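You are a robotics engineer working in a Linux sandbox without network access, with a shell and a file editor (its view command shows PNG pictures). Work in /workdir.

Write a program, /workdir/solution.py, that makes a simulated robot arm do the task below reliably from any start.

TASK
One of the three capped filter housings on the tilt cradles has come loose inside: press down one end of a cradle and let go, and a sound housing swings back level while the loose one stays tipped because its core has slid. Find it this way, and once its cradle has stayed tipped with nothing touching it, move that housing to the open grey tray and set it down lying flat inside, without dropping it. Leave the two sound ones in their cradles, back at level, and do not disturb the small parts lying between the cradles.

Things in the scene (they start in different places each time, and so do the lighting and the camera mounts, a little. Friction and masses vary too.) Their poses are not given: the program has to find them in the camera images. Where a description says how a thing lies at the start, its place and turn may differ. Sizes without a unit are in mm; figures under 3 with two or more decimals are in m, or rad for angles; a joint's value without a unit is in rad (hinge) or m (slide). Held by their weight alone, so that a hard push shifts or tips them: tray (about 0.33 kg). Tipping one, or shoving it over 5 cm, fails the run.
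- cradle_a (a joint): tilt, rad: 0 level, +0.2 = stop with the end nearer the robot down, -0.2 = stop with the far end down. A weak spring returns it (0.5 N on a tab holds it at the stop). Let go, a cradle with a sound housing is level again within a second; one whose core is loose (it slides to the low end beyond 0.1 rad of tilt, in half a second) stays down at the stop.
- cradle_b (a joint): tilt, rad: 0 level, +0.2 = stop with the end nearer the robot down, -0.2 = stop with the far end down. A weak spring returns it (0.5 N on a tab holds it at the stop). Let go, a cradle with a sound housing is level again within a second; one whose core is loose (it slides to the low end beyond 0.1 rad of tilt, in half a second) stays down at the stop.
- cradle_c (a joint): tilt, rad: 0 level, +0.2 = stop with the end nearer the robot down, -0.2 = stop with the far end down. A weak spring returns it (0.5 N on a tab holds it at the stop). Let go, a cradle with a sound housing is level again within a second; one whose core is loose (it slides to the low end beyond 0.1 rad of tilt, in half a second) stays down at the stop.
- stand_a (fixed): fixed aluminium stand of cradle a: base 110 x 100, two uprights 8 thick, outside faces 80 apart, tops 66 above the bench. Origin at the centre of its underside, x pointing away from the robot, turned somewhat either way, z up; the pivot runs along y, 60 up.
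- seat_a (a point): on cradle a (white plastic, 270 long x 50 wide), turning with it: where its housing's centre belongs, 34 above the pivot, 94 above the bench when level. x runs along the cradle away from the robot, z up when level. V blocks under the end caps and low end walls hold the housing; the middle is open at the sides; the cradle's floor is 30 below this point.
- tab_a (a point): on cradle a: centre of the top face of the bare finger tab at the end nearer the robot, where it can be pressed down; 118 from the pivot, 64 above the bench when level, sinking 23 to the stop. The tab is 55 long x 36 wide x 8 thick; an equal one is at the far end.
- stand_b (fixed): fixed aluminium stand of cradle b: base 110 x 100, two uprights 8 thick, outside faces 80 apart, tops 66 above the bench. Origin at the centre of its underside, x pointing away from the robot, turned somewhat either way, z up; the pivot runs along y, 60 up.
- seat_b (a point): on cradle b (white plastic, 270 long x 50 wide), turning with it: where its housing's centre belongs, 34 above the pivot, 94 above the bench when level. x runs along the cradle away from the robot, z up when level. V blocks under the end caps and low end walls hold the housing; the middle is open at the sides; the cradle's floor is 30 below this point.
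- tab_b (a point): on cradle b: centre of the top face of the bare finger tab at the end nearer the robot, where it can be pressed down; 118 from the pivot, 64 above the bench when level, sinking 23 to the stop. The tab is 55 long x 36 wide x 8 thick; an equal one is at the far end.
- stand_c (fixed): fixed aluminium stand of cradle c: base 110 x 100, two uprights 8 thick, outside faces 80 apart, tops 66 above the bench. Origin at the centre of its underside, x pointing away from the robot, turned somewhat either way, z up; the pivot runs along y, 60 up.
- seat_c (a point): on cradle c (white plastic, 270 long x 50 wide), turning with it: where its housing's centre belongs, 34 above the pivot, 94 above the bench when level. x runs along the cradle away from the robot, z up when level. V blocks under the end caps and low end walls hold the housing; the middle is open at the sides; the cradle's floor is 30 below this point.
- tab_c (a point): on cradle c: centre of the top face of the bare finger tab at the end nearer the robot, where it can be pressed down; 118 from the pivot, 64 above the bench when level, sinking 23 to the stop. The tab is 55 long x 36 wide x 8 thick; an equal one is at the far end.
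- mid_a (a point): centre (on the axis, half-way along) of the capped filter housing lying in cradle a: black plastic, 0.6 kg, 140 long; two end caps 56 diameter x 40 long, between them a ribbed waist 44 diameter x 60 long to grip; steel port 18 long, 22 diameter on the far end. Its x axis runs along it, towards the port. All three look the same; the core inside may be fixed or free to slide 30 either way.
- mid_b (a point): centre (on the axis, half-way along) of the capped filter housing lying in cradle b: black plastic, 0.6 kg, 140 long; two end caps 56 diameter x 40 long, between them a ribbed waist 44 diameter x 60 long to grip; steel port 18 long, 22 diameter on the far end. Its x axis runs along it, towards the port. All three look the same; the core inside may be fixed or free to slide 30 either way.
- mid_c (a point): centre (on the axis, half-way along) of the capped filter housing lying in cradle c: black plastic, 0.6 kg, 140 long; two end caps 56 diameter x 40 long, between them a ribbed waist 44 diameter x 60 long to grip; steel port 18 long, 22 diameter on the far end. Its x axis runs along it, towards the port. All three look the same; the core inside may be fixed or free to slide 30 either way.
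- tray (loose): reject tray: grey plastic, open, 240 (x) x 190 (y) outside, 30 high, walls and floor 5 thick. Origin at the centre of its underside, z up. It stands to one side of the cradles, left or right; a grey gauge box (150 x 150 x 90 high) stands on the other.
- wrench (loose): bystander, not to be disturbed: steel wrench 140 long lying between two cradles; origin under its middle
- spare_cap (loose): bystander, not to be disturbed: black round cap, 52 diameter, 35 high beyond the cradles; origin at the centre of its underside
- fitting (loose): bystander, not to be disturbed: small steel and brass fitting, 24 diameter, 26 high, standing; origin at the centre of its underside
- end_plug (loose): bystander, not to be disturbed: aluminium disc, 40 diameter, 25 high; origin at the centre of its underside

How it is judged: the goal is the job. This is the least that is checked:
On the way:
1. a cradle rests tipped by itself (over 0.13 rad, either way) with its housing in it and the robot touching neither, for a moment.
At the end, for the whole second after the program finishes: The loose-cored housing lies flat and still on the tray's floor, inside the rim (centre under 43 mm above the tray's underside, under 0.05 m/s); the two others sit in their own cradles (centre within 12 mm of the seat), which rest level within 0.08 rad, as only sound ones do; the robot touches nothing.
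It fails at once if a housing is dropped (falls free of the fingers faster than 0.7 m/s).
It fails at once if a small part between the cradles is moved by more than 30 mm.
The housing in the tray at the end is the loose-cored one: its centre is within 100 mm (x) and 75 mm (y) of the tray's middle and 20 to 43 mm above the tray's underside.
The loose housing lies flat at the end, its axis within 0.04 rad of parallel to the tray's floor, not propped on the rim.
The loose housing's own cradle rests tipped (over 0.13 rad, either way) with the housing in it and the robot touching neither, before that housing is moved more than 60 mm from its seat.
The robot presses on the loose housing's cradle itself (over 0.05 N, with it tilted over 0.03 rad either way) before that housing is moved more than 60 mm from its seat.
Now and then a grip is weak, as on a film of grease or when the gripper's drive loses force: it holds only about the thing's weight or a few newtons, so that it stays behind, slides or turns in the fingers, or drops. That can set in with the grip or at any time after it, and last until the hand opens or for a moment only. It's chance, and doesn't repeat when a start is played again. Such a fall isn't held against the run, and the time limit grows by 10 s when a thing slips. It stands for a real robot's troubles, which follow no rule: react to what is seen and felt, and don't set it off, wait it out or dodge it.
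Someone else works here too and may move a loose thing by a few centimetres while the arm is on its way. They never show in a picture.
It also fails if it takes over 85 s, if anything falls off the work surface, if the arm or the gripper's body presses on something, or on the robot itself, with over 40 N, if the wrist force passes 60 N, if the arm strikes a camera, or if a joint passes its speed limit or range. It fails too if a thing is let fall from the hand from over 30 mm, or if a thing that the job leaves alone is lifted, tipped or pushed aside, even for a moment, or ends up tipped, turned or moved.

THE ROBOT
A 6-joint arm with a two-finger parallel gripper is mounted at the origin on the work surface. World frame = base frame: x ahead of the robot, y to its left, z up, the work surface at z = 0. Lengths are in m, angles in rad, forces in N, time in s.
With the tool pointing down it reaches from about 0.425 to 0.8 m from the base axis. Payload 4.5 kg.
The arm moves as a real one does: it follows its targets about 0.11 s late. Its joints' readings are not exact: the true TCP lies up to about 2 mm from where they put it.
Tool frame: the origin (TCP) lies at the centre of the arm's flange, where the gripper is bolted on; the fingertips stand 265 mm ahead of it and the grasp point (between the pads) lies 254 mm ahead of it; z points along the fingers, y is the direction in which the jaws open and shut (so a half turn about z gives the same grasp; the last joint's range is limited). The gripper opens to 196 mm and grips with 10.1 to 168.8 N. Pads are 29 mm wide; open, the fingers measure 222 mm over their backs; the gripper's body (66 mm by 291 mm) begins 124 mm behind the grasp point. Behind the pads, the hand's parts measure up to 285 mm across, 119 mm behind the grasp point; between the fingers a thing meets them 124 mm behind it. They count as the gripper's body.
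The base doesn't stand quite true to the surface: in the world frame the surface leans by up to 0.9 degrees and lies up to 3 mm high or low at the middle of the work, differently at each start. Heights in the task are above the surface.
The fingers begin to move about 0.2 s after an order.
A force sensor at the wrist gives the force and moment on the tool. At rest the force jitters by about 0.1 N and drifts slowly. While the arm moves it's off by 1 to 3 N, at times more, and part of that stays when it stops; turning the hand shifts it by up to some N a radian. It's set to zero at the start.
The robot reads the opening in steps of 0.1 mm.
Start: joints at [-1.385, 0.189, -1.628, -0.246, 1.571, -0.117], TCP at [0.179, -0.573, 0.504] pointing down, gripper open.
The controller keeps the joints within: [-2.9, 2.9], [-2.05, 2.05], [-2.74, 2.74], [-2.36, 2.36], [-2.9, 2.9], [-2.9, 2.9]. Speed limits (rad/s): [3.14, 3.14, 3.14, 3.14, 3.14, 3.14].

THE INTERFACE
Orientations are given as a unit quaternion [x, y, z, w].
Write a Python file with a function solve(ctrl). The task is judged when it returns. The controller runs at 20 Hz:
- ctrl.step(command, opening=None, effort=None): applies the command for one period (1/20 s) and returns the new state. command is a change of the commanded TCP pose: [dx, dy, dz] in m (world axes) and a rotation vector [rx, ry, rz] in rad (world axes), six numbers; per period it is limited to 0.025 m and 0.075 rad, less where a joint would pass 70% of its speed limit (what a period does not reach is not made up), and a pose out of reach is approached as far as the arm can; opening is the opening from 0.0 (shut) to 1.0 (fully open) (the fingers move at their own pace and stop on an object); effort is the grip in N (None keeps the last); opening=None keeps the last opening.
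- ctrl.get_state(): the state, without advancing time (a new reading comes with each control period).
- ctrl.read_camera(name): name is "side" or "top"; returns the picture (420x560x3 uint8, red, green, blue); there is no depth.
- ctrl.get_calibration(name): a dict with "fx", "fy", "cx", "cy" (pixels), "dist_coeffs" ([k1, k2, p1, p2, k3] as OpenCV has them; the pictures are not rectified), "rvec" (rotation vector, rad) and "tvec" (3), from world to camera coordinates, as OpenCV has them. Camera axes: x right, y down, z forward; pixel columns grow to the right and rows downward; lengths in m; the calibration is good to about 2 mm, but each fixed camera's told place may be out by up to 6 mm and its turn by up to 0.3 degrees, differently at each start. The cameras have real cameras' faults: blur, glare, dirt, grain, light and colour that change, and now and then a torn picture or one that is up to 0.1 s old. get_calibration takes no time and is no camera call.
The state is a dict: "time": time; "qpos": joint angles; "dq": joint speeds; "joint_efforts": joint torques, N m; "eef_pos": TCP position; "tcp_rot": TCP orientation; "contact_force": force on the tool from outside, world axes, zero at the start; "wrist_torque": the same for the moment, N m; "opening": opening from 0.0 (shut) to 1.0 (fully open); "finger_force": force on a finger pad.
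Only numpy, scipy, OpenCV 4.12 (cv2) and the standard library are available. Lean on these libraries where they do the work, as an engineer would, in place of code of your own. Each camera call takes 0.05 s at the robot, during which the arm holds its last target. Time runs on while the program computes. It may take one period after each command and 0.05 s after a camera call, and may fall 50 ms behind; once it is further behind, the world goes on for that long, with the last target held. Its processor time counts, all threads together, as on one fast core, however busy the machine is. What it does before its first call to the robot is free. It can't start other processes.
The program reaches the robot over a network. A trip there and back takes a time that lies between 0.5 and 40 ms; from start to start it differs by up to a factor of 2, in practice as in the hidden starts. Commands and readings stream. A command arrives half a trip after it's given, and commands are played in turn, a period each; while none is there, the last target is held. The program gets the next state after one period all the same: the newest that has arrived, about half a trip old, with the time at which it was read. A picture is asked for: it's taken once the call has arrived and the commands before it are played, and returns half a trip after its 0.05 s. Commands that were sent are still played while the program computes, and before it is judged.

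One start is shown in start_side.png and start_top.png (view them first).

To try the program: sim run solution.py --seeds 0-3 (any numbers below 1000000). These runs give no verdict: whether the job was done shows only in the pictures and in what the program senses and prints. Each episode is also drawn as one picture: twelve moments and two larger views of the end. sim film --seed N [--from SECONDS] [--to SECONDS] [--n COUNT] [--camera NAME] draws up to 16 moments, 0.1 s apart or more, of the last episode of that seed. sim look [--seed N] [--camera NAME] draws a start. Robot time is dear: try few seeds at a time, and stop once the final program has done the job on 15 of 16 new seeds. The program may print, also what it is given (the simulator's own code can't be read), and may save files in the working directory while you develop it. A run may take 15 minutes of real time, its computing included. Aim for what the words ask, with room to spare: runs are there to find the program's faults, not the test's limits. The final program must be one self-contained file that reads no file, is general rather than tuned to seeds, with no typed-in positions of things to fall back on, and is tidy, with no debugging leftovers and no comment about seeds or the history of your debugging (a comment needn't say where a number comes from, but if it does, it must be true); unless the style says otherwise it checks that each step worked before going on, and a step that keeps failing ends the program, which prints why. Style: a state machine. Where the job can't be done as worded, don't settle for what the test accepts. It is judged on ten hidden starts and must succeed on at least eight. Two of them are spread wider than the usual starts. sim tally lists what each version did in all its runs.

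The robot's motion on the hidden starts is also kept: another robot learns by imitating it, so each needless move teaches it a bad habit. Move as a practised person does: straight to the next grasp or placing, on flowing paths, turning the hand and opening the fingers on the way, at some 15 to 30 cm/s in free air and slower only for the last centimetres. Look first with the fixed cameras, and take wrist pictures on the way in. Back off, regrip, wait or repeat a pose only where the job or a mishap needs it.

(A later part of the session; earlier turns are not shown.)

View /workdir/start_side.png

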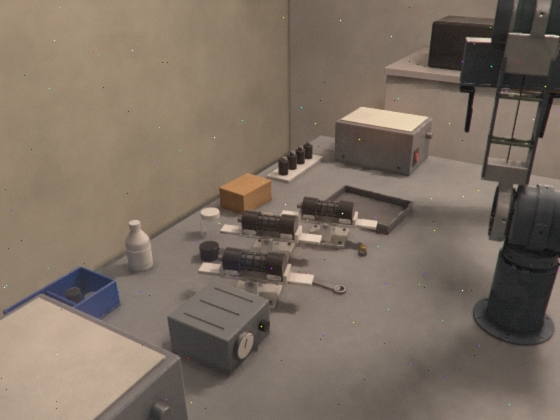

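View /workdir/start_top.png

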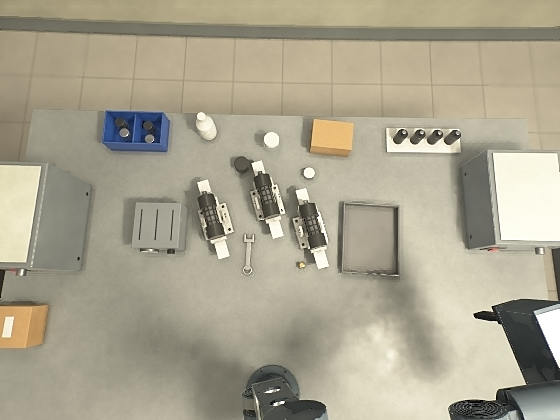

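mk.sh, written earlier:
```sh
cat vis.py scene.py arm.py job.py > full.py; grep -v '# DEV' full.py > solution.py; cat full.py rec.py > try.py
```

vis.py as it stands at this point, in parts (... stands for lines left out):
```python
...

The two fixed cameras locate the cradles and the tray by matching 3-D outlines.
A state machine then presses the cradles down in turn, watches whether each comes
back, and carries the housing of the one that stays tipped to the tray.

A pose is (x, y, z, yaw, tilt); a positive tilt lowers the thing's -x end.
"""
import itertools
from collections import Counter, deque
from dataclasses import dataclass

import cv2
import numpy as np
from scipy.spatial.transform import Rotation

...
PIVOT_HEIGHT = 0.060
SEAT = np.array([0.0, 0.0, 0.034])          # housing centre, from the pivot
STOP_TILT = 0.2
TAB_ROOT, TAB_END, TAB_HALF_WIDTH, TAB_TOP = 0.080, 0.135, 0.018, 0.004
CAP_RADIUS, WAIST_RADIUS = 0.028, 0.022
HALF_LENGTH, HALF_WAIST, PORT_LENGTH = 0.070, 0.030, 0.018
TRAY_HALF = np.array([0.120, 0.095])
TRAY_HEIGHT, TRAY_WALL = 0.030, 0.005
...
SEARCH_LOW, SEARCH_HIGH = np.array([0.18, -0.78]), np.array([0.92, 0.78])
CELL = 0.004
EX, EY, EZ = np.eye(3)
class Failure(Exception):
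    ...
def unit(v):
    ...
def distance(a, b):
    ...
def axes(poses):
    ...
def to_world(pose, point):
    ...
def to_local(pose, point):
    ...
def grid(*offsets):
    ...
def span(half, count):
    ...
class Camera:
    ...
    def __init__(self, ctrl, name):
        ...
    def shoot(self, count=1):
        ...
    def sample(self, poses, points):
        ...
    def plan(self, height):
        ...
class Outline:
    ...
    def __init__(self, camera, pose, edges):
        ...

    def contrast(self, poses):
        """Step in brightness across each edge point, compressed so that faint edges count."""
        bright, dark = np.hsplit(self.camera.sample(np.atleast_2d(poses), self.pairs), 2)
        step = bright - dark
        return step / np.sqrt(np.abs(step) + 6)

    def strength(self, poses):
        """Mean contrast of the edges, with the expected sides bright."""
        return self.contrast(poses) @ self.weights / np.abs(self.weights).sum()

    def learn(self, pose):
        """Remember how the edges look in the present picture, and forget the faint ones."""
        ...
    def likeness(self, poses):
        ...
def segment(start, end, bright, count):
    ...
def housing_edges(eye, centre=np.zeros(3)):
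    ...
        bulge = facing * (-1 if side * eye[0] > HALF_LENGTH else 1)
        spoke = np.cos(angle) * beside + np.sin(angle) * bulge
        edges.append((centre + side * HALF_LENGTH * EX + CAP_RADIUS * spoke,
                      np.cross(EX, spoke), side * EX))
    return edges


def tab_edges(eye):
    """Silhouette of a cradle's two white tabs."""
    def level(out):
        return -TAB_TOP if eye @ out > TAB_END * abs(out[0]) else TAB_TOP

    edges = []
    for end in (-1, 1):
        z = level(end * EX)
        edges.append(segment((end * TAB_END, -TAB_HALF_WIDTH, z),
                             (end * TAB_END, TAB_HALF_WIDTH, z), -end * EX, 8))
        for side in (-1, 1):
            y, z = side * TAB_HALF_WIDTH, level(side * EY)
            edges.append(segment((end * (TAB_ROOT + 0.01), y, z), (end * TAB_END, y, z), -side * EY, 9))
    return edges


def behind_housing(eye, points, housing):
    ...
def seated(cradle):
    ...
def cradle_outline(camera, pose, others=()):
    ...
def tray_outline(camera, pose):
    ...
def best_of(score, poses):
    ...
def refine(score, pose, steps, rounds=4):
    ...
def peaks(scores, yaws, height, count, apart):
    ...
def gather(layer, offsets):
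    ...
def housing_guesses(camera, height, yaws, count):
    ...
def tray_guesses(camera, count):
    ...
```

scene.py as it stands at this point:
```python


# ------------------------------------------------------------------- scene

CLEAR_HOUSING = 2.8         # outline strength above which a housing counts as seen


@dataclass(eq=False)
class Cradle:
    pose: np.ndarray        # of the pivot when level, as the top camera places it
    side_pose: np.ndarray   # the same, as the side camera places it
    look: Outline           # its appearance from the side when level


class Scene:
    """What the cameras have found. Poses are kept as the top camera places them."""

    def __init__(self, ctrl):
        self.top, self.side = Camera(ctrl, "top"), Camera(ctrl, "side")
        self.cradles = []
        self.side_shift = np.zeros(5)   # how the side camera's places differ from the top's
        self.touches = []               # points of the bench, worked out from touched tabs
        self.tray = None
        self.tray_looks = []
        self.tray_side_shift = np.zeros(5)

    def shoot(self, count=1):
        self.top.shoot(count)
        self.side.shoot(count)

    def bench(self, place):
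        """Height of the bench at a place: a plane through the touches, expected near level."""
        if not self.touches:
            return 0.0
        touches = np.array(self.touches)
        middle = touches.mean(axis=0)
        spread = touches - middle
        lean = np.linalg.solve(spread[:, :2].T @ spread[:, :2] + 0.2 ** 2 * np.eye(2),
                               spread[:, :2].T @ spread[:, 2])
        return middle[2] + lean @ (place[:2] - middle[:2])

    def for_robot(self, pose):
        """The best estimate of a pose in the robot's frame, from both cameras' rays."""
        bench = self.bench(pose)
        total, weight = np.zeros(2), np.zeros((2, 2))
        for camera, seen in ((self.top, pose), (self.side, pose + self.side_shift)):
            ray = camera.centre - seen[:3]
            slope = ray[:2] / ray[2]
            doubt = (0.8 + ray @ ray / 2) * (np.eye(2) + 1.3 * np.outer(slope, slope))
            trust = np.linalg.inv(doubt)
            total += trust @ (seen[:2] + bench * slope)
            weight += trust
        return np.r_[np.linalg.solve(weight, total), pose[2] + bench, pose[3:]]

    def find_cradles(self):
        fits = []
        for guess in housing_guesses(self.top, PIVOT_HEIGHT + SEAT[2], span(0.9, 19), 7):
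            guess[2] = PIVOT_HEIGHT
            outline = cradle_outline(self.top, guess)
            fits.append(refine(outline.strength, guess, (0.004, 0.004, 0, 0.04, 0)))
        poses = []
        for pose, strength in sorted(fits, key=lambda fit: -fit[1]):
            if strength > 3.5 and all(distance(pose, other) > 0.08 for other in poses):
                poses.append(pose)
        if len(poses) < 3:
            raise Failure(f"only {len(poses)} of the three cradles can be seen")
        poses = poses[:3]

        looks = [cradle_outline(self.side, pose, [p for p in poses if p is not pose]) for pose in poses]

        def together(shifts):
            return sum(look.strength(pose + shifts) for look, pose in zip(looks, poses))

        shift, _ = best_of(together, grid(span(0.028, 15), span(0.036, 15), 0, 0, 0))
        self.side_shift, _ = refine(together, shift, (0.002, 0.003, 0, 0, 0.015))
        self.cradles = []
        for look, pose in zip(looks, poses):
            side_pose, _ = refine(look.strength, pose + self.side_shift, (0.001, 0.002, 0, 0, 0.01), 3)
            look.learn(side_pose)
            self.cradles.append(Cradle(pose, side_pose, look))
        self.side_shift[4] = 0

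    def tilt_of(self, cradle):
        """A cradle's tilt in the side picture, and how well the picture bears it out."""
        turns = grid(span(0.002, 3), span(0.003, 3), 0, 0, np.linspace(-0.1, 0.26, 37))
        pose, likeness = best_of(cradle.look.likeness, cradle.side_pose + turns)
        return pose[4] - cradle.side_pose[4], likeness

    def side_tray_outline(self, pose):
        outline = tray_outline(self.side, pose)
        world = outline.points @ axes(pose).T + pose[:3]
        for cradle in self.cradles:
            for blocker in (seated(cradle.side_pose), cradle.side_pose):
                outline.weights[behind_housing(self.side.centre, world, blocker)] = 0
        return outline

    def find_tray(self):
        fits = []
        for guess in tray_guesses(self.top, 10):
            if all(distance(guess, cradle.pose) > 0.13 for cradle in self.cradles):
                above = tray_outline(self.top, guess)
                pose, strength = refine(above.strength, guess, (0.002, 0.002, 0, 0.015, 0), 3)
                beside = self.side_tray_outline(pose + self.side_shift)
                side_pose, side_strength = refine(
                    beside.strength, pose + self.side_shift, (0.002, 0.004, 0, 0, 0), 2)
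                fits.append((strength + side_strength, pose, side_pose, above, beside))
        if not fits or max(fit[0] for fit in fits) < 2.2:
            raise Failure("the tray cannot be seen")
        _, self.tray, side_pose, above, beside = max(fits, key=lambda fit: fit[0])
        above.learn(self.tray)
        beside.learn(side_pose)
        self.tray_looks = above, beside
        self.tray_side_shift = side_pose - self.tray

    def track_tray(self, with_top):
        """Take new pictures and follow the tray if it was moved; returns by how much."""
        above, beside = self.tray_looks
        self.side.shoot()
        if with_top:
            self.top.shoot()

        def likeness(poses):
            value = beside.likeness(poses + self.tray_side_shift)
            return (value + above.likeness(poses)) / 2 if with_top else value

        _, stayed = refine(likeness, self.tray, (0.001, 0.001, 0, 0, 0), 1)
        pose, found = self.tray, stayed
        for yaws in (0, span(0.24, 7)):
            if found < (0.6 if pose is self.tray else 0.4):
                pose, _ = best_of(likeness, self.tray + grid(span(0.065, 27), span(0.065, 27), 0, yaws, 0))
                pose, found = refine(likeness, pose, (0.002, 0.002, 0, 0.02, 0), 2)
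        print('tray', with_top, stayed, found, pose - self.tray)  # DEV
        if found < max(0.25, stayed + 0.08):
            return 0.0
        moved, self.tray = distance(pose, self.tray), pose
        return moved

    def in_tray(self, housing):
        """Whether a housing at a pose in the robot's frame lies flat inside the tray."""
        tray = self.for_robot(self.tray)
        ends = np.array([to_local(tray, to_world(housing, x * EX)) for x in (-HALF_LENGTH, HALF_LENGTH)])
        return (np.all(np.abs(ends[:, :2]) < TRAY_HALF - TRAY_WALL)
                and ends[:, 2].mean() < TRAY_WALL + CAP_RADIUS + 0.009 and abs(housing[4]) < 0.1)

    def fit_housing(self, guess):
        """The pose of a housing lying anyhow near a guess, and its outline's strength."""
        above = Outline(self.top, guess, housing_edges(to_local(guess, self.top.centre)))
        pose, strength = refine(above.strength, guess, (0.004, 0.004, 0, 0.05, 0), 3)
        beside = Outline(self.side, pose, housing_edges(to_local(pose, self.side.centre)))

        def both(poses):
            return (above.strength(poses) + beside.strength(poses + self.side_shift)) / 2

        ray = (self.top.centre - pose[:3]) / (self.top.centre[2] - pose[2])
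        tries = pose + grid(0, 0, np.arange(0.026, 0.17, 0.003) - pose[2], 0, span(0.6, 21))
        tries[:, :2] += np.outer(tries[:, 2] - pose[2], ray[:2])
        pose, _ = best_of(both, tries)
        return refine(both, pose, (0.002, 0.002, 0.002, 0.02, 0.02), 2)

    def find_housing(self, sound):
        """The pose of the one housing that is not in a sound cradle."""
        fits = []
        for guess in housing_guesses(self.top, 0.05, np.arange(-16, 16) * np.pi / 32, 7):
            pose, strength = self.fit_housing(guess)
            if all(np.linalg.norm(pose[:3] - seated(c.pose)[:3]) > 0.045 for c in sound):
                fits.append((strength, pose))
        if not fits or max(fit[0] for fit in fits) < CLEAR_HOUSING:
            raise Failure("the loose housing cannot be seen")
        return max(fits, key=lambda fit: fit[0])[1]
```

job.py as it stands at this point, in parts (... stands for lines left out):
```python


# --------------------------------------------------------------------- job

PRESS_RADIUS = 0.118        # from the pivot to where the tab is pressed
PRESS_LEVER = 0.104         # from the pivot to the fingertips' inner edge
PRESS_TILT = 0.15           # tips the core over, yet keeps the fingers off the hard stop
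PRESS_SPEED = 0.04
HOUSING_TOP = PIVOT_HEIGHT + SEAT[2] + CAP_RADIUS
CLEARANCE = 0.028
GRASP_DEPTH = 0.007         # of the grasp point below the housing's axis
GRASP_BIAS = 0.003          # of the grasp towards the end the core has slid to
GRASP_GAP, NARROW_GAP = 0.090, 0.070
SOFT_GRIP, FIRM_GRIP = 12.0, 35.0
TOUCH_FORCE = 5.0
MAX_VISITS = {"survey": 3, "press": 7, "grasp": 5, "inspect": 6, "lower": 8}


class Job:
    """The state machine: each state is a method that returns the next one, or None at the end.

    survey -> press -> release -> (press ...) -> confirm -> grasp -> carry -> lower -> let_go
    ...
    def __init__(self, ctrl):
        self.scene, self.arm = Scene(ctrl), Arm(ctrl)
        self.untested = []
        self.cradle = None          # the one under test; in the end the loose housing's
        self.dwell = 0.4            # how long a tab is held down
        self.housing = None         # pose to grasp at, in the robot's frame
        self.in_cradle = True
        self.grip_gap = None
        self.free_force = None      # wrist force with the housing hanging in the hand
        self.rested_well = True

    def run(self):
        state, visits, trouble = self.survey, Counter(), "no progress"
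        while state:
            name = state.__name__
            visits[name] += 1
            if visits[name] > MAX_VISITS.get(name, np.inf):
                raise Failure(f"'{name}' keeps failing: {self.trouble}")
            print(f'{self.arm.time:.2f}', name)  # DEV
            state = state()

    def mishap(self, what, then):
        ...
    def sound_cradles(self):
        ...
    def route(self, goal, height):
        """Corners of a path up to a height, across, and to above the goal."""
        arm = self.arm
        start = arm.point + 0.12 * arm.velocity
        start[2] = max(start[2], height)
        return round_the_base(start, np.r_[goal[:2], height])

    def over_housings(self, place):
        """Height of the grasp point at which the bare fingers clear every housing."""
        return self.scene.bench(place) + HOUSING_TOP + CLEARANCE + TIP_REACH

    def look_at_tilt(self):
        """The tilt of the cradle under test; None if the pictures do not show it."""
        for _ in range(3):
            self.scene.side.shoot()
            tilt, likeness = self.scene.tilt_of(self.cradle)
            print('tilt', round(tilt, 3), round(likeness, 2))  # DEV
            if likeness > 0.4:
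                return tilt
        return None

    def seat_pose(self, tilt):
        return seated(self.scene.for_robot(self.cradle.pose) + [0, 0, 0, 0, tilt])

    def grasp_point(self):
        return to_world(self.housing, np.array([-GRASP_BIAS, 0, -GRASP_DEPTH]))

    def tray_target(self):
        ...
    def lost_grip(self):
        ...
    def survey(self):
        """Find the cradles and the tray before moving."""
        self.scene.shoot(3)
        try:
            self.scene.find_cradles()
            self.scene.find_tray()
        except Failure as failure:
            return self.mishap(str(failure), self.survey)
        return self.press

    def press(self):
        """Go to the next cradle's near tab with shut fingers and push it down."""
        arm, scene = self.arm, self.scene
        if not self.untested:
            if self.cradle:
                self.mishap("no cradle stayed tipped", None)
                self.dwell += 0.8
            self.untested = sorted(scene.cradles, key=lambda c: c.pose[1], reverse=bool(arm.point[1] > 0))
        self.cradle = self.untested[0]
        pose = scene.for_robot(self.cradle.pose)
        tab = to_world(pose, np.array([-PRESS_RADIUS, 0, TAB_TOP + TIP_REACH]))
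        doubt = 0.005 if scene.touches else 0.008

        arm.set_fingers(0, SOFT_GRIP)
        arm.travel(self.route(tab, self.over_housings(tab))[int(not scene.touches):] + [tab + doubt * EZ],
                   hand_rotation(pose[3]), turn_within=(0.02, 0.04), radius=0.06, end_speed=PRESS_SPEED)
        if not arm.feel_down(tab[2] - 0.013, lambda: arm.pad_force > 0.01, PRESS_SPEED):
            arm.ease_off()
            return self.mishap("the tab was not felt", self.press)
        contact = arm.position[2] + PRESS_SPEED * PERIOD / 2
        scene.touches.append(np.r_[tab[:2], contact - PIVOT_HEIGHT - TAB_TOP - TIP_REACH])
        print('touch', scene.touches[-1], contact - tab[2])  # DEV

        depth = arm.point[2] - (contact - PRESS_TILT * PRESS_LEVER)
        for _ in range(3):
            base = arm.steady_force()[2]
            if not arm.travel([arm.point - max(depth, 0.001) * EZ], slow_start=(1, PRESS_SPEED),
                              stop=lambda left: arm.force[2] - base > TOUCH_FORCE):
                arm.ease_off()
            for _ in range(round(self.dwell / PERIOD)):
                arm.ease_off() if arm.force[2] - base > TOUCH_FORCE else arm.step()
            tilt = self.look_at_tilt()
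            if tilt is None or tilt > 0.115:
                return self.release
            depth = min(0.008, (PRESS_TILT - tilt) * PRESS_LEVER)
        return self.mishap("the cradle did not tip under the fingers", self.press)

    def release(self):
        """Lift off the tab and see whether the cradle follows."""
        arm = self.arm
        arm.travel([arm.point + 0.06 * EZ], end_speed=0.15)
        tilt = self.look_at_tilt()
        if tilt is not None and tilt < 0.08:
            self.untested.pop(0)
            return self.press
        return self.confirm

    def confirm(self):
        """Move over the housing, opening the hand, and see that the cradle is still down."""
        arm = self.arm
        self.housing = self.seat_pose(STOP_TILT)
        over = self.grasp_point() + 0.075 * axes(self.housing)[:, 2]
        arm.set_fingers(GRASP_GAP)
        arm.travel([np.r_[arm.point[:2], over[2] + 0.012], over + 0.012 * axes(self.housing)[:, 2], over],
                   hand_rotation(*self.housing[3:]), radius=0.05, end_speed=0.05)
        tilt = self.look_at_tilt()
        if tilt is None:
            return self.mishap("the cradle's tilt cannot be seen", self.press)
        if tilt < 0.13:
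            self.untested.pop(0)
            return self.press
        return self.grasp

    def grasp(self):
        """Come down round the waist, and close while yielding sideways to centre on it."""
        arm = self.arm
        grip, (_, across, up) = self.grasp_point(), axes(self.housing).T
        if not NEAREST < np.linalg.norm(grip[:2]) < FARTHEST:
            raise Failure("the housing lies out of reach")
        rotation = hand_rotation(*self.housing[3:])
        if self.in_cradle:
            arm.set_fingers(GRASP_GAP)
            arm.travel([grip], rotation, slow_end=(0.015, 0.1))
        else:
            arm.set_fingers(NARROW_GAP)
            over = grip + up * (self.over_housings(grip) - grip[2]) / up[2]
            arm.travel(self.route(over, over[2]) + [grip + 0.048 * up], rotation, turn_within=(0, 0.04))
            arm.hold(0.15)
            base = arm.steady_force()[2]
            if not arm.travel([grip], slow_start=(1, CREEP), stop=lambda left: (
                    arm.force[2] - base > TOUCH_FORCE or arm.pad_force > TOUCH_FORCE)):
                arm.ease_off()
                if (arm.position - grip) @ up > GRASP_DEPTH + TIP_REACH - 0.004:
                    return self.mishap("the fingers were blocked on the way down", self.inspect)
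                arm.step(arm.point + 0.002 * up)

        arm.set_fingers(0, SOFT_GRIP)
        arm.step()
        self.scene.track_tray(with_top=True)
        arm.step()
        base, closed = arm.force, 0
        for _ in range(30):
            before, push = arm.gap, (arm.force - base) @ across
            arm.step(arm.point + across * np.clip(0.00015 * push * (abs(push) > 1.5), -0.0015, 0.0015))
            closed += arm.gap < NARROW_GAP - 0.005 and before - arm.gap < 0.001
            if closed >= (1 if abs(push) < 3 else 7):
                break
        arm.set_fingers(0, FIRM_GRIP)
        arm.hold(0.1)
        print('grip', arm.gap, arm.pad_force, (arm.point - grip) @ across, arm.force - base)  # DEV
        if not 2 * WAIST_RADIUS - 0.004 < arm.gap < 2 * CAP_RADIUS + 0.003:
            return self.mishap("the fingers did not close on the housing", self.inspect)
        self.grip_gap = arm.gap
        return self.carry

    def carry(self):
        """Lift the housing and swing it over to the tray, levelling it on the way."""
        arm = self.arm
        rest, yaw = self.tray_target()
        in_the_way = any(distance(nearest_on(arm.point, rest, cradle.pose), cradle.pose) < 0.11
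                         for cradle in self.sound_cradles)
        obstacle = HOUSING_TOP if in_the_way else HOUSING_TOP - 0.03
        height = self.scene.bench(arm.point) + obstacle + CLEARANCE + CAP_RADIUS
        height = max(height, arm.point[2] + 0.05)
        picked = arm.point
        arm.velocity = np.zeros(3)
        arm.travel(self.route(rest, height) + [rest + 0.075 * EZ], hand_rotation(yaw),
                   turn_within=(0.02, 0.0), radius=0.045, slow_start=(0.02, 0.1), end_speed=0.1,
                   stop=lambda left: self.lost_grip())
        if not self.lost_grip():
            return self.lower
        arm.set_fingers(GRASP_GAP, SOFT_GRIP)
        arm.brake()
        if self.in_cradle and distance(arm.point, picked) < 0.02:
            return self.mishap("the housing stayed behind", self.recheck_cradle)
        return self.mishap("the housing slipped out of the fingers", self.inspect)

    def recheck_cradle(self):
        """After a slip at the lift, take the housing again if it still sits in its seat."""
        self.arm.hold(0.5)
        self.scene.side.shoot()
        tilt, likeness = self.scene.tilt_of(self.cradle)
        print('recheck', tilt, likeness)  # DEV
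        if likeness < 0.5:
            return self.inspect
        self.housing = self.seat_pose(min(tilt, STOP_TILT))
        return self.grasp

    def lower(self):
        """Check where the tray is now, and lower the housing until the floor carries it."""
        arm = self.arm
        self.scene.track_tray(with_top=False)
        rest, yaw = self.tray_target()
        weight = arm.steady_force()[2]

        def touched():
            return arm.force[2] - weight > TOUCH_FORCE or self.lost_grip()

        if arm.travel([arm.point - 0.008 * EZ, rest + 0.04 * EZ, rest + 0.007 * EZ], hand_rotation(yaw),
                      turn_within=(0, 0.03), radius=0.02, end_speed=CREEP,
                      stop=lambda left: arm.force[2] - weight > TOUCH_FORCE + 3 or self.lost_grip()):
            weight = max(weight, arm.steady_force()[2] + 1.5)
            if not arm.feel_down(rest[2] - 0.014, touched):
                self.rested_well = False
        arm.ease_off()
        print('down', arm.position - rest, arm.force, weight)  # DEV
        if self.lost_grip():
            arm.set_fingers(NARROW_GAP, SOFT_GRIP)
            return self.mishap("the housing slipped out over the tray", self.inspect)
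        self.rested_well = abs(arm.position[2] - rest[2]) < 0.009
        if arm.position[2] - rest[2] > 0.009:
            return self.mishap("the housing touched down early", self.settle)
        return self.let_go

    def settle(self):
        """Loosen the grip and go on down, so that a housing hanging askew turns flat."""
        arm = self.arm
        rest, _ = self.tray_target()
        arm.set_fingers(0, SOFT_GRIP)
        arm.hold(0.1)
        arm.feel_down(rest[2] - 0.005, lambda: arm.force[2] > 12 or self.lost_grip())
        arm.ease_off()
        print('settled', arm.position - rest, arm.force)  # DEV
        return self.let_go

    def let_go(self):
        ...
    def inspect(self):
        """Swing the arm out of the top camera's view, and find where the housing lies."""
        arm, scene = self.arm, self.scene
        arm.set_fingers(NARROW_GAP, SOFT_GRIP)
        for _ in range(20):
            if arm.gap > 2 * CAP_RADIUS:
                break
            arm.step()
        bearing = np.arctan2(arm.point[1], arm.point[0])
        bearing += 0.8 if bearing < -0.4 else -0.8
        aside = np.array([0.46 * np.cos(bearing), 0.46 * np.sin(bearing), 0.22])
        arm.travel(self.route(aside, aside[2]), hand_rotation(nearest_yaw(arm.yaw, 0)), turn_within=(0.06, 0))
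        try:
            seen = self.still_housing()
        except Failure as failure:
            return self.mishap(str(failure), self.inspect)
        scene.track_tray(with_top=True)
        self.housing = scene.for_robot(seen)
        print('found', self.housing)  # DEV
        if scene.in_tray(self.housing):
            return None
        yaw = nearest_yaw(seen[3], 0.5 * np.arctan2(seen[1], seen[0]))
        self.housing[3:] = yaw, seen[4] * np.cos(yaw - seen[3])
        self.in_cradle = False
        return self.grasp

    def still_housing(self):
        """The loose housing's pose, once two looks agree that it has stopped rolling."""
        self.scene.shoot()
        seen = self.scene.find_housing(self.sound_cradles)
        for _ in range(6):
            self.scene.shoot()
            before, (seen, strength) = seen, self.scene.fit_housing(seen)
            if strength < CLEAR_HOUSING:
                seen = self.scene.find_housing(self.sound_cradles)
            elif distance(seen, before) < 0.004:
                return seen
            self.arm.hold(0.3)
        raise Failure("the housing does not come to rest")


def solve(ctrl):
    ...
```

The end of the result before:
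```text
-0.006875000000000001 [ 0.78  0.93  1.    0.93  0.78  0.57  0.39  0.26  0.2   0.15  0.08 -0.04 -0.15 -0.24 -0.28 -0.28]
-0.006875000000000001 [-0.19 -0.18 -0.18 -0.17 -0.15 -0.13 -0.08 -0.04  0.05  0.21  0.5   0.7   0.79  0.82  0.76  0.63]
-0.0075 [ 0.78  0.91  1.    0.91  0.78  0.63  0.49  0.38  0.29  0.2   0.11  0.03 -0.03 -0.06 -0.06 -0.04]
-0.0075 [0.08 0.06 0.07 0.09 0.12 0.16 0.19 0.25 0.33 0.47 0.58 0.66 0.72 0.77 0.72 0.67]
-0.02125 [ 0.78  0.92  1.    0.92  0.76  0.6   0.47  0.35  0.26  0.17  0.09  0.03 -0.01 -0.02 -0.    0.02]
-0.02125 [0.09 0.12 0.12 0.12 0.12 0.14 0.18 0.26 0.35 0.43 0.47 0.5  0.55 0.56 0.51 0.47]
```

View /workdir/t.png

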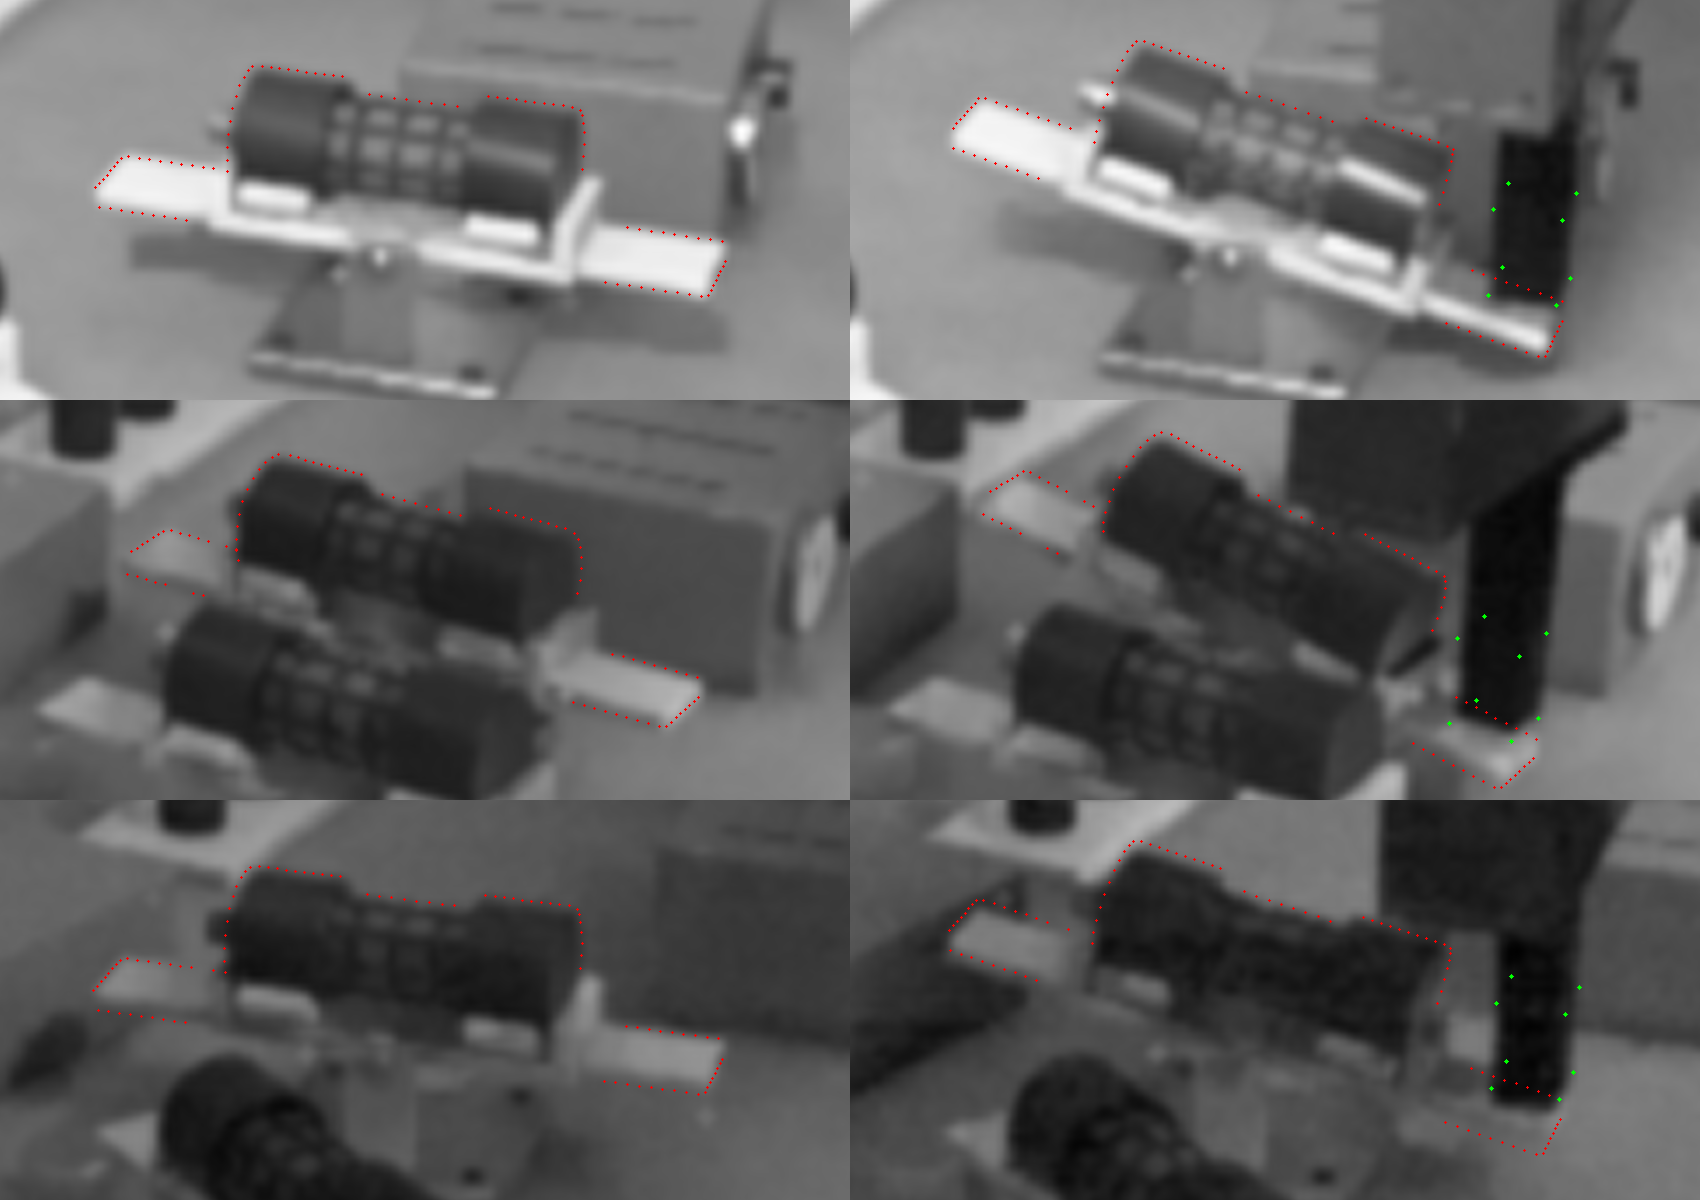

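```bash
cd /workdir; python3 - <<'E'
s=open('vis.py').read()
s=s.replace("import itertools\n","import copy\nimport itertools\n")
s=s.replace('''    def strength(self, poses):''','''    def strength(self, poses):''')
open('vis.py','w').write(s)

s=open('scene.py').read()
s=s.replace("        self.cradles = []\n        self.side_shift","        self.top_at_start = None\n        self.cradles = []\n        self.side_shift")
s=s.replace('''    def for_robot(self, pose):''','''    def bench_doubt(self, place):
        """How far the bench may lie from that height."""
        if not self.touches:
            return 0.008
        return 0.004 + 0.014 * min(distance(place, touch) for touch in self.touches)

    def survey(self):
        self.shoot(3)
        self.top_at_start = copy.copy(self.top)
        self.find_cradles()
        self.find_tray()

    def for_robot(self, pose):''')
a=s.index("    def fit_housing")
s=s[:a]+'''    def fit_housing(self, guess):
        """The pose of a housing lying anyhow near a guess, and its outline's strength."""
        above = housing_outline(self.top, guess)
        pose, _ = refine(above.strength, guess, (0.004, 0.004, 0, 0.05, 0), 3)
        beside = housing_outline(self.side, pose)

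        def both(poses):
            return (above.strength(poses) + beside.strength(poses + self.side_shift)) / 2

        ray = (self.top.centre - pose[:3]) / (self.top.centre[2] - pose[2])
        tries = pose + grid(0, 0, np.arange(0.024, 0.16, 0.003) - pose[2], 0, span(0.6, 21))
        tries[:, :2] += np.outer(tries[:, 2] - pose[2], ray[:2])
        pose, _ = best_of(both, tries)
        return refine(both, pose, (0.002, 0.002, 0.002, 0.02, 0.02), 2)

    def find_housing(self, home):
        """The pose of the housing that belongs in a cradle, wherever it lies now."""
        fits = []
        for guess in housing_guesses(self.top, 0.05, np.arange(-16, 16) * np.pi / 32, 8):
            pose, strength = self.fit_housing(guess)
            now, before = (housing_outline(camera, pose).strength(pose)[0]
                           for camera in (self.top, self.top_at_start))
            seats = [c for c in self.cradles if np.linalg.norm(pose[:3] - seated(c.pose)[:3]) < 0.04]
            print('   cand', pose, strength, now, before, len(seats))  # DEV
            if strength > CLEAR_HOUSING and (home in seats if seats else before < 0.6 * now):
                fits.append((strength, pose))
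        if not fits:
            raise Failure("the loose housing cannot be seen")
        return max(fits, key=lambda fit: fit[0])[1]
'''
open('scene.py','w').write(s)
s=open('vis.py').read()
s=s.replace('''def tab_edges''','''def housing_outline(camera, pose):
    return Outline(camera, pose, housing_edges(to_local(pose, camera.centre)))


def tab_edges''')
open('vis.py','w').write(s)

s=open('job.py').read()
def between(a,b,new):
    global s
    i=s.index(a);j=s.index(b,i);s=s[:i]+new+s[j:]
between("MAX_VISITS","\n\nclass Job","MAX_REPEATS = 3             # of one and the same mishap\n")
between("    def __init__","    # Helpers",'''    def __init__(self, ctrl):
        self.scene, self.arm = Scene(ctrl), Arm(ctrl)
        self.home = self.arm.point
        self.mishaps = Counter()
        self.untested = []
        self.cradle = None          # the one under test; in the end the loose housing's
        self.dwell = 0.4            # how long a tab is held down
        self.pushed_back = False    # whether the held tab still pressed up on the fingers
        self.housing = None         # its pose in the robot's frame
        self.in_cradle = True
        self.grip_gap = None
        self.landed_flat = False

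    def run(self):
        state = self.survey
        while state:
            print(f'{self.arm.time:.2f}', state.__name__)  # DEV
            state = state()

    def mishap(self, what, then):
        """Note what went wrong, and go on with the state that deals with it."""
        self.mishaps[what] += 1
        if self.mishaps[what] > MAX_REPEATS:
            raise Failure(f"{what}, {self.mishaps[what]} times")
        print(f"{self.arm.time:.1f} s: {what}")
        return then

''')
between("    def route","    def over_housings",'''    def route(self, goal, height, lead=None):
        """Corners of a path up to a height, across, and to above the goal."""
        start = self.arm.point + (0.12 * self.arm.velocity if lead is None else lead)
        start[2] = max(start[2], height)
        return round_the_base(start, np.r_[goal[:2], height])

''')
between("    def look_at_tilt","    def seat_pose",'''    def look_at_tilt(self, tries):
        """The tilt of the cradle under test; None if the pictures do not show it."""
        for _ in range(tries):
            self.scene.side.shoot()
            tilt, likeness = self.scene.tilt_of(self.cradle)
            print('tilt', round(tilt, 3), round(likeness, 2))  # DEV
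            if likeness > 0.35:
                return tilt
        return None

''')
s=s.replace('''        self.scene.shoot(3)
        try:
            self.scene.find_cradles()
            self.scene.find_tray()
        except Failure as failure:
            return self.mishap(str(failure), self.survey)
        return self.press
''','''        try:
            self.scene.survey()
        except Failure as failure:
            self.arm.hold(0.5)
            return self.mishap(str(failure), self.survey)
        return self.line_up

    def line_up(self):
        """Order the cradles for testing, from the end of the row nearer the hand."""
        self.untested = sorted(self.scene.cradles, key=lambda cradle: cradle.pose[1],
                               reverse=bool(self.arm.point[1] > 0))
        return self.press

    def pass_on(self):
        """The cradle came back, so its housing is sound."""
        self.untested.pop(0)
        if self.untested:
            return self.press
        self.dwell += 0.8
        return self.mishap("no cradle stayed tipped", self.line_up)
''')
between("    def press(self)","    def grasp(self)",'''    def press(self):
        """Go to the next cradle's near tab with shut fingers and push it down."""
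        arm, scene = self.arm, self.scene
        self.cradle = self.untested[0]
        pose = scene.for_robot(self.cradle.pose)
        tab = to_world(pose, np.array([-PRESS_RADIUS, 0, TAB_TOP + TIP_REACH]))
        doubt = scene.bench_doubt(tab)
        arm.set_fingers(0, SOFT_GRIP)
        arm.travel(self.route(tab, self.over_housings(tab)) + [tab + (doubt - 0.002) * EZ],
                   hand_rotation(pose[3]), turn_within=(0.02, 0.04), radius=0.06, end_speed=PRESS_SPEED)
        if not arm.feel_down(tab[2] - doubt - 0.005, lambda: arm.pad_force > LIGHT_TOUCH, PRESS_SPEED):
            arm.ease_off()
            return self.mishap("the tab was not felt", self.press)
        contact = arm.position[2] + PRESS_SPEED * PERIOD / 2
        scene.touches.append(np.r_[tab[:2], contact - PIVOT_HEIGHT - TAB_TOP - TIP_REACH])
        print('touch', scene.touches[-1], contact - tab[2], doubt)  # DEV

        def blocked(_=None):
            return arm.pad_force > TOUCH_FORCE

        bottom = min(contact - PRESS_DEPTH, arm.point[2] - 0.001)
        arm.travel([np.r_[tab[:2], bottom]], slow_start=(1, PRESS_SPEED), stop=blocked)
        for step in range(round(self.dwell / PERIOD)):
            if blocked():
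                arm.ease_off()
            else:
                arm.step()
            self.pushed_back = arm.pad_force > LIGHT_TOUCH
            if step >= 3 and not self.pushed_back:
                break
        print('pressed', contact - arm.position[2], arm.pad_force, step)  # DEV
        if contact - arm.position[2] < 0.75 * PRESS_DEPTH:
            scene.touches.pop()
            return self.mishap("the tab did not give way", self.press)
        return self.release

    def release(self):
        """Lift off the tab and see whether the cradle follows."""
        self.arm.travel([self.arm.point + 0.07 * EZ], end_speed=0.14)
        tilt = self.look_at_tilt(tries=1)
        if self.pushed_back and (tilt is None or tilt < 0.08):
            return self.pass_on
        return self.confirm

    def confirm(self):
        """Move over the housing, opening the hand, and see that the cradle is still down."""
        arm = self.arm
        self.housing = self.seat_pose(STOP_TILT)
        up = axes(self.housing)[:, 2]
        over = self.grasp_point() + 0.085 * up
        arm.set_fingers(GRASP_GAP)
        arm.travel([np.r_[arm.point[:2], over[2]], over, over - 0.012 * up],
                   hand_rotation(*self.housing[3:]), radius=0.05, end_speed=0.05)
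        tilt = self.look_at_tilt(tries=3)
        if tilt is not None and tilt > 0.13:
            return self.grasp
        if tilt is not None and self.pushed_back:
            return self.pass_on
        return self.mishap("touch and sight do not agree about the cradle", self.press)

''')
s=s.replace('''PRESS_LEVER = 0.104         # from the pivot to the fingertips' inner edge
PRESS_TILT = 0.15           # tips the core over, yet keeps the fingers off the hard stop
''','''PRESS_DEPTH = 0.0155        # tips the core over, yet keeps the fingers off the hard stop
''').replace("TOUCH_FORCE = 5.0","LIGHT_TOUCH, TOUCH_FORCE = 0.01, 5.0")
s=s.replace('''        arm.velocity = np.zeros(3)
        arm.travel(self.route(rest, height) +''','''        off_the_wall = 0.01 * axes(self.housing)[:, 0] * self.in_cradle
        arm.travel(self.route(rest, height, off_the_wall) +''')
between("    def recheck_cradle","    def lower",'''    def recheck_cradle(self):
        """After a slip at the lift, take the housing again if it still sits in its seat."""
        self.arm.travel([self.grasp_point() + 0.06 * axes(self.housing)[:, 2]], hand_rotation(*self.housing[3:]))
        self.arm.hold(0.3)
        self.scene.side.shoot()
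        tilt, likeness = self.scene.tilt_of(self.cradle)
        print('recheck', tilt, likeness)  # DEV
        if likeness < 0.6:
            return self.inspect
        self.housing = self.seat_pose(min(tilt, STOP_TILT))
        return self.grasp

''')
between("    def lower","    def settle",'''    def lower(self):
        """Check where the tray is now, and lower the housing until the floor carries it."""
        arm = self.arm
        self.scene.track_tray(with_top=False)
        rest, yaw = self.tray_target()
        doubt = self.scene.bench_doubt(rest)

        def touched(_=None):
            return arm.force[2] - self.empty_force > TOUCH_FORCE / 2 or self.lost_grip()

        if arm.travel([arm.point - 0.008 * EZ, rest + 0.04 * EZ, rest + doubt * EZ], hand_rotation(yaw),
                      turn_within=(0, 0.03), radius=0.02, end_speed=CREEP, stop=touched):
            arm.feel_down(rest[2] - doubt - 0.008, touched)
        landed = touched()
        arm.ease_off()
        print('down', arm.position - rest, doubt, arm.force, self.empty_force)  # DEV
        if self.lost_grip():
            return self.mishap("the housing slipped out over the tray", self.inspect)
        early = arm.position[2] - rest[2] > doubt + 0.003
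        self.landed_flat = landed and not early
        return self.mishap("the housing touched down early", self.settle) if early else self.let_go

''')
s=s.replace("self.rested_well","self.landed_flat").replace("        self.grip_gap = None\n","        self.grip_gap = None\n        self.empty_force = 0.0      # upward wrist force with nothing in the hand\n")
s=s.replace("        base, closed = arm.force, 0\n","        base, closed = arm.force, 0\n        self.empty_force = base[2]\n")
s=s.replace("arm.force[2] > 12 or","arm.force[2] - self.empty_force > 2 * TOUCH_FORCE or")
s=s.replace('''        aside = np.array([0.46 * np.cos(bearing), 0.46 * np.sin(bearing), 0.22])
''','''        aside = np.array([0.46 * np.cos(bearing), 0.46 * np.sin(bearing), 0.22])
        if self.mishaps["the loose housing cannot be seen"]:
            aside = self.home
''')
s=s.replace("find_housing(self.sound_cradles)","find_housing(self.cradle)")
open('job.py','w').write(s)
E
sh mk.sh; sim run try.py --seeds 7-12 | grep -v drawn
```

```text
seed 7: ran (13.65 s, 0.26 s of it while the program computed)
  peaks (forces smoothed over 0.04 s; joint_speed as a share of its limit): {'wrist_N': 10.85, 'joint_speed': 0.29}
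  printed:
    0.00 survey
    0.00 line_up
    0.00 press
    touch [ 0.5412 -0.1339 -0.002 ] -0.00198990466812575 0.008
    pressed 0.015150338900468185 0.0 3
    4.08 release
    tilt 0.21 0.78
    4.58 confirm
    tilt 0.2 0.78
    5.33 grasp
    tray True 0.9984782934188843 0.9984782934188843 [0. 0. 0. 0. 0.]
    grip 0.043308519083969474 34.944924116134644 0.0019270581392018616 [ 5.8687 -1.8443 -0.3369]
    6.74 carry
    10.29 lower
    tray False 0.48983898758888245 0.4915138781070709 [-0.001  0.003  0.     0.01   0.   ]
    down [0.0012 0.001  0.0064] 0.013048633520475007 [-2.7965 -1.8738  8.2244] -0.03219056499344352
    11.30 let_go
    tray False 0.8808512091636658 0.8808512091636658 [0. 0. 0. 0. 0.]
    /workdir/data/r_1799218752680222230.pkl
seed 8: ran (16.1 s, 0.29 s of it while the program computed)
  peaks (forces smoothed over 0.04 s; joint_speed as a share of its limit): {'wrist_N': 19.43, 'joint_speed': 0.29}; upsets: ['tray was moved 16 mm at 11.9 s']
  printed:
    0.00 survey
    0.00 line_up
    0.00 press
    touch [ 0.4585 -0.206  -0.0014] -0.0013618324265069343 0.008
    pressed 0.014692506076205258 0.15561735338885274 7
    4.03 release
    tilt -0.01 0.79
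    4.53 pass_on
    4.53 press
    touch [ 0.5611  0.0614 -0.0006] 0.0007159372224113669 0.008010246279401133
    pressed 0.014721452801481738 0.0 3
    6.98 release
    tilt 0.2 0.88
    7.48 confirm
    tilt 0.21 0.77
    8.24 grasp
    tray True 0.854071855545044 0.854071855545044 [0. 0. 0. 0. 0.]
    grip 0.043431206106870235 34.91576671600342 0.007146198863859528 [ 7.5251 -1.0883 -3.0305]
    9.78 carry
    12.47 lower
    tray False 0.3390253484249115 0.517155647277832 [0.005 0.019 0.    0.05  0.   ]
    down [0.0014 0.001  0.0009] 0.010327308699067913 [-1.4707 -0.9279 10.0196] -0.14780862169160044
    13.69 let_go
    tray False 0.5942121148109436 0.6463626623153687 [ 0.001 -0.005  0.    -0.02   0.   ]
    /workdir/data/r_1799218759063970700.pkl
seed 9: ran (11.6 s, 0.32 s of it while the program computed)
  peaks (forces smoothed over 0.04 s; joint_speed as a share of its limit): {'wrist_N': 19.4, 'joint_speed': 0.28}; upsets: ['tray was moved 22 mm at 7.5 s']
  printed:
    0.00 survey
    0.00 line_up
    0.00 press
    touch [ 0.4529 -0.205   0.0025] 0.0025324566560992606 0.008
    pressed 0.015084628077467854 0.0014669700095737426 3
    3.80 release
    tilt 0.2 0.9
    4.30 confirm
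    tilt 0.2 0.88
    5.06 grasp
    tray True 0.5334122776985168 0.5356383323669434 [ 0.     0.001  0.    -0.01   0.   ]
    grip 0.043431206106870235 34.99981999397278 -0.003894177331403343 [-9.9586  2.8598 16.493 ]
    6.68 carry
    8.13 lower
    tray False 0.42753320932388306 0.7554851770401001 [-0.017 -0.005  0.    -0.02   0.   ]
    down [ 0.0017 -0.0011  0.0012] 0.006918900387426581 [-4.5692  3.1884 13.5305] -0.3760445751489604
    9.19 let_go
    tray False 0.5925212502479553 0.5925212502479553 [-0.001  0.     0.     0.     0.   ]
    /workdir/data/r_1799218747185796023.pkl
seed 10: ran (15.4 s, 0.26 s of it while the program computed)
  peaks (forces smoothed over 0.04 s; joint_speed as a share of its limit): {'wrist_N': 12.08, 'joint_speed': 0.31}
  printed:
    0.00 survey
    0.00 line_up
    0.00 press
    touch [ 0.4559 -0.1687  0.0004] 0.0003679032775926322 0.008
    pressed 0.014733482809229481 0.0 3
    3.77 release
    tilt 0.21 0.87
    4.28 confirm
    tilt 0.21 0.83
    5.03 grasp
    tray True 0.9890764951705933 0.9890764951705933 [0. 0. 0. 0. 0.]
    grip 0.043431206106870235 34.99878644943237 -0.0006033869939234383 [ 0.354  -0.02    2.1197]
    6.39 carry
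    6.9 s: the housing stayed behind
    6.94 recheck_cradle
    recheck 0.21 0.789488673210144
    7.59 grasp
    tray True 0.9866044521331787 0.9866044521331787 [0. 0. 0. 0. 0.]
    grip 0.043431206106870235 34.99857544898987 -0.0005518868403479836 [-1.6503 -0.1967  3.4165]
    8.95 carry
    12.00 lower
    tray False 0.7999788522720337 0.7999788522720337 [0. 0. 0. 0. 0.]
    down [0.0019 0.001  0.0049] 0.011663654385841039 [-3.4011 -1.8636 11.3816] -0.2020624398031226
    13.05 let_go
    tray False 0.8847585916519165 0.8847585916519165 [0. 0. 0. 0. 0.]
    /workdir/data/r_1799218779279067789.pkl
seed 11: ran (15.79 s)
  peaks (forces smoothed over 0.04 s; joint_speed as a share of its limit): {'wrist_N': 11.86, 'joint_speed': 0.33}
  printed:
    0.00 survey
    0.00 line_up
    0.00 press
    touch [ 0.503  -0.1979 -0.0043] -0.00431569326964619 0.008
    pressed 0.015337823813231177 0.1800473507910283 7
    3.87 release
    tilt 0.0 0.88
    4.37 pass_on
    4.37 press
    touch [ 0.4336  0.1158 -0.0041] 0.00018628180061097677 0.008497713141644079
    pressed 0.015386542908236878 0.0 3
    6.97 release
    tilt 0.2 0.7
    7.47 confirm
    tilt 0.21 0.82
    8.22 grasp
    tray True 0.8691005706787109 0.8691005706787109 [0. 0. 0. 0. 0.]
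    grip 0.043431206106870235 34.99210596084595 0.0026921532642213 [-6.5726 -2.3586  7.9646]
    9.63 carry
    12.18 lower
    tray False 0.5885196328163147 0.5885196328163147 [0.    0.001 0.    0.    0.   ]
    down [ 0.0009  0.0009 -0.0023] 0.009248265076284498 [-1.6764 -1.799   8.7533] 0.20212020110162732
    13.43 let_go
    tray False 0.8023695945739746 0.8023695945739746 [0. 0. 0. 0. 0.]
    /workdir/data/r_1799218800195941519.pkl
seed 12: ran (11.55 s, 0.05 s of it while the program computed)
  peaks (forces smoothed over 0.04 s; joint_speed as a share of its limit): {'wrist_N': 11.03, 'joint_speed': 0.3}
  printed:
    0.00 survey
    0.00 line_up
    0.00 press
    touch [ 0.5157 -0.2404  0.0026] 0.0026181807568993604 0.008
    pressed 0.015102953674126673 0.0 3
    3.48 release
    tilt 0.22 0.77
    3.98 confirm
    tilt 0.22 0.88
    4.75 grasp
    tray True 0.8886734247207642 0.8886734247207642 [0. 0. 0. 0. 0.]
    grip 0.043431206106870235 34.97696936130524 -0.0033527893645084943 [-3.375   2.9195  7.2444]
    6.22 carry
    8.03 lower
    tray False 0.934632420539856 0.934632420539856 [0. 0. 0. 0. 0.]
    down [ 0.0009 -0.001   0.0002] 0.007926484250307748 [-2.2799  2.971  10.5006] -0.23545203274416193
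    9.13 let_go
    tray False 0.684127151966095 0.684127151966095 [0. 0. 0. 0. 0.]
    /workdir/data/r_1799218797829530575.pkl
6 run
```

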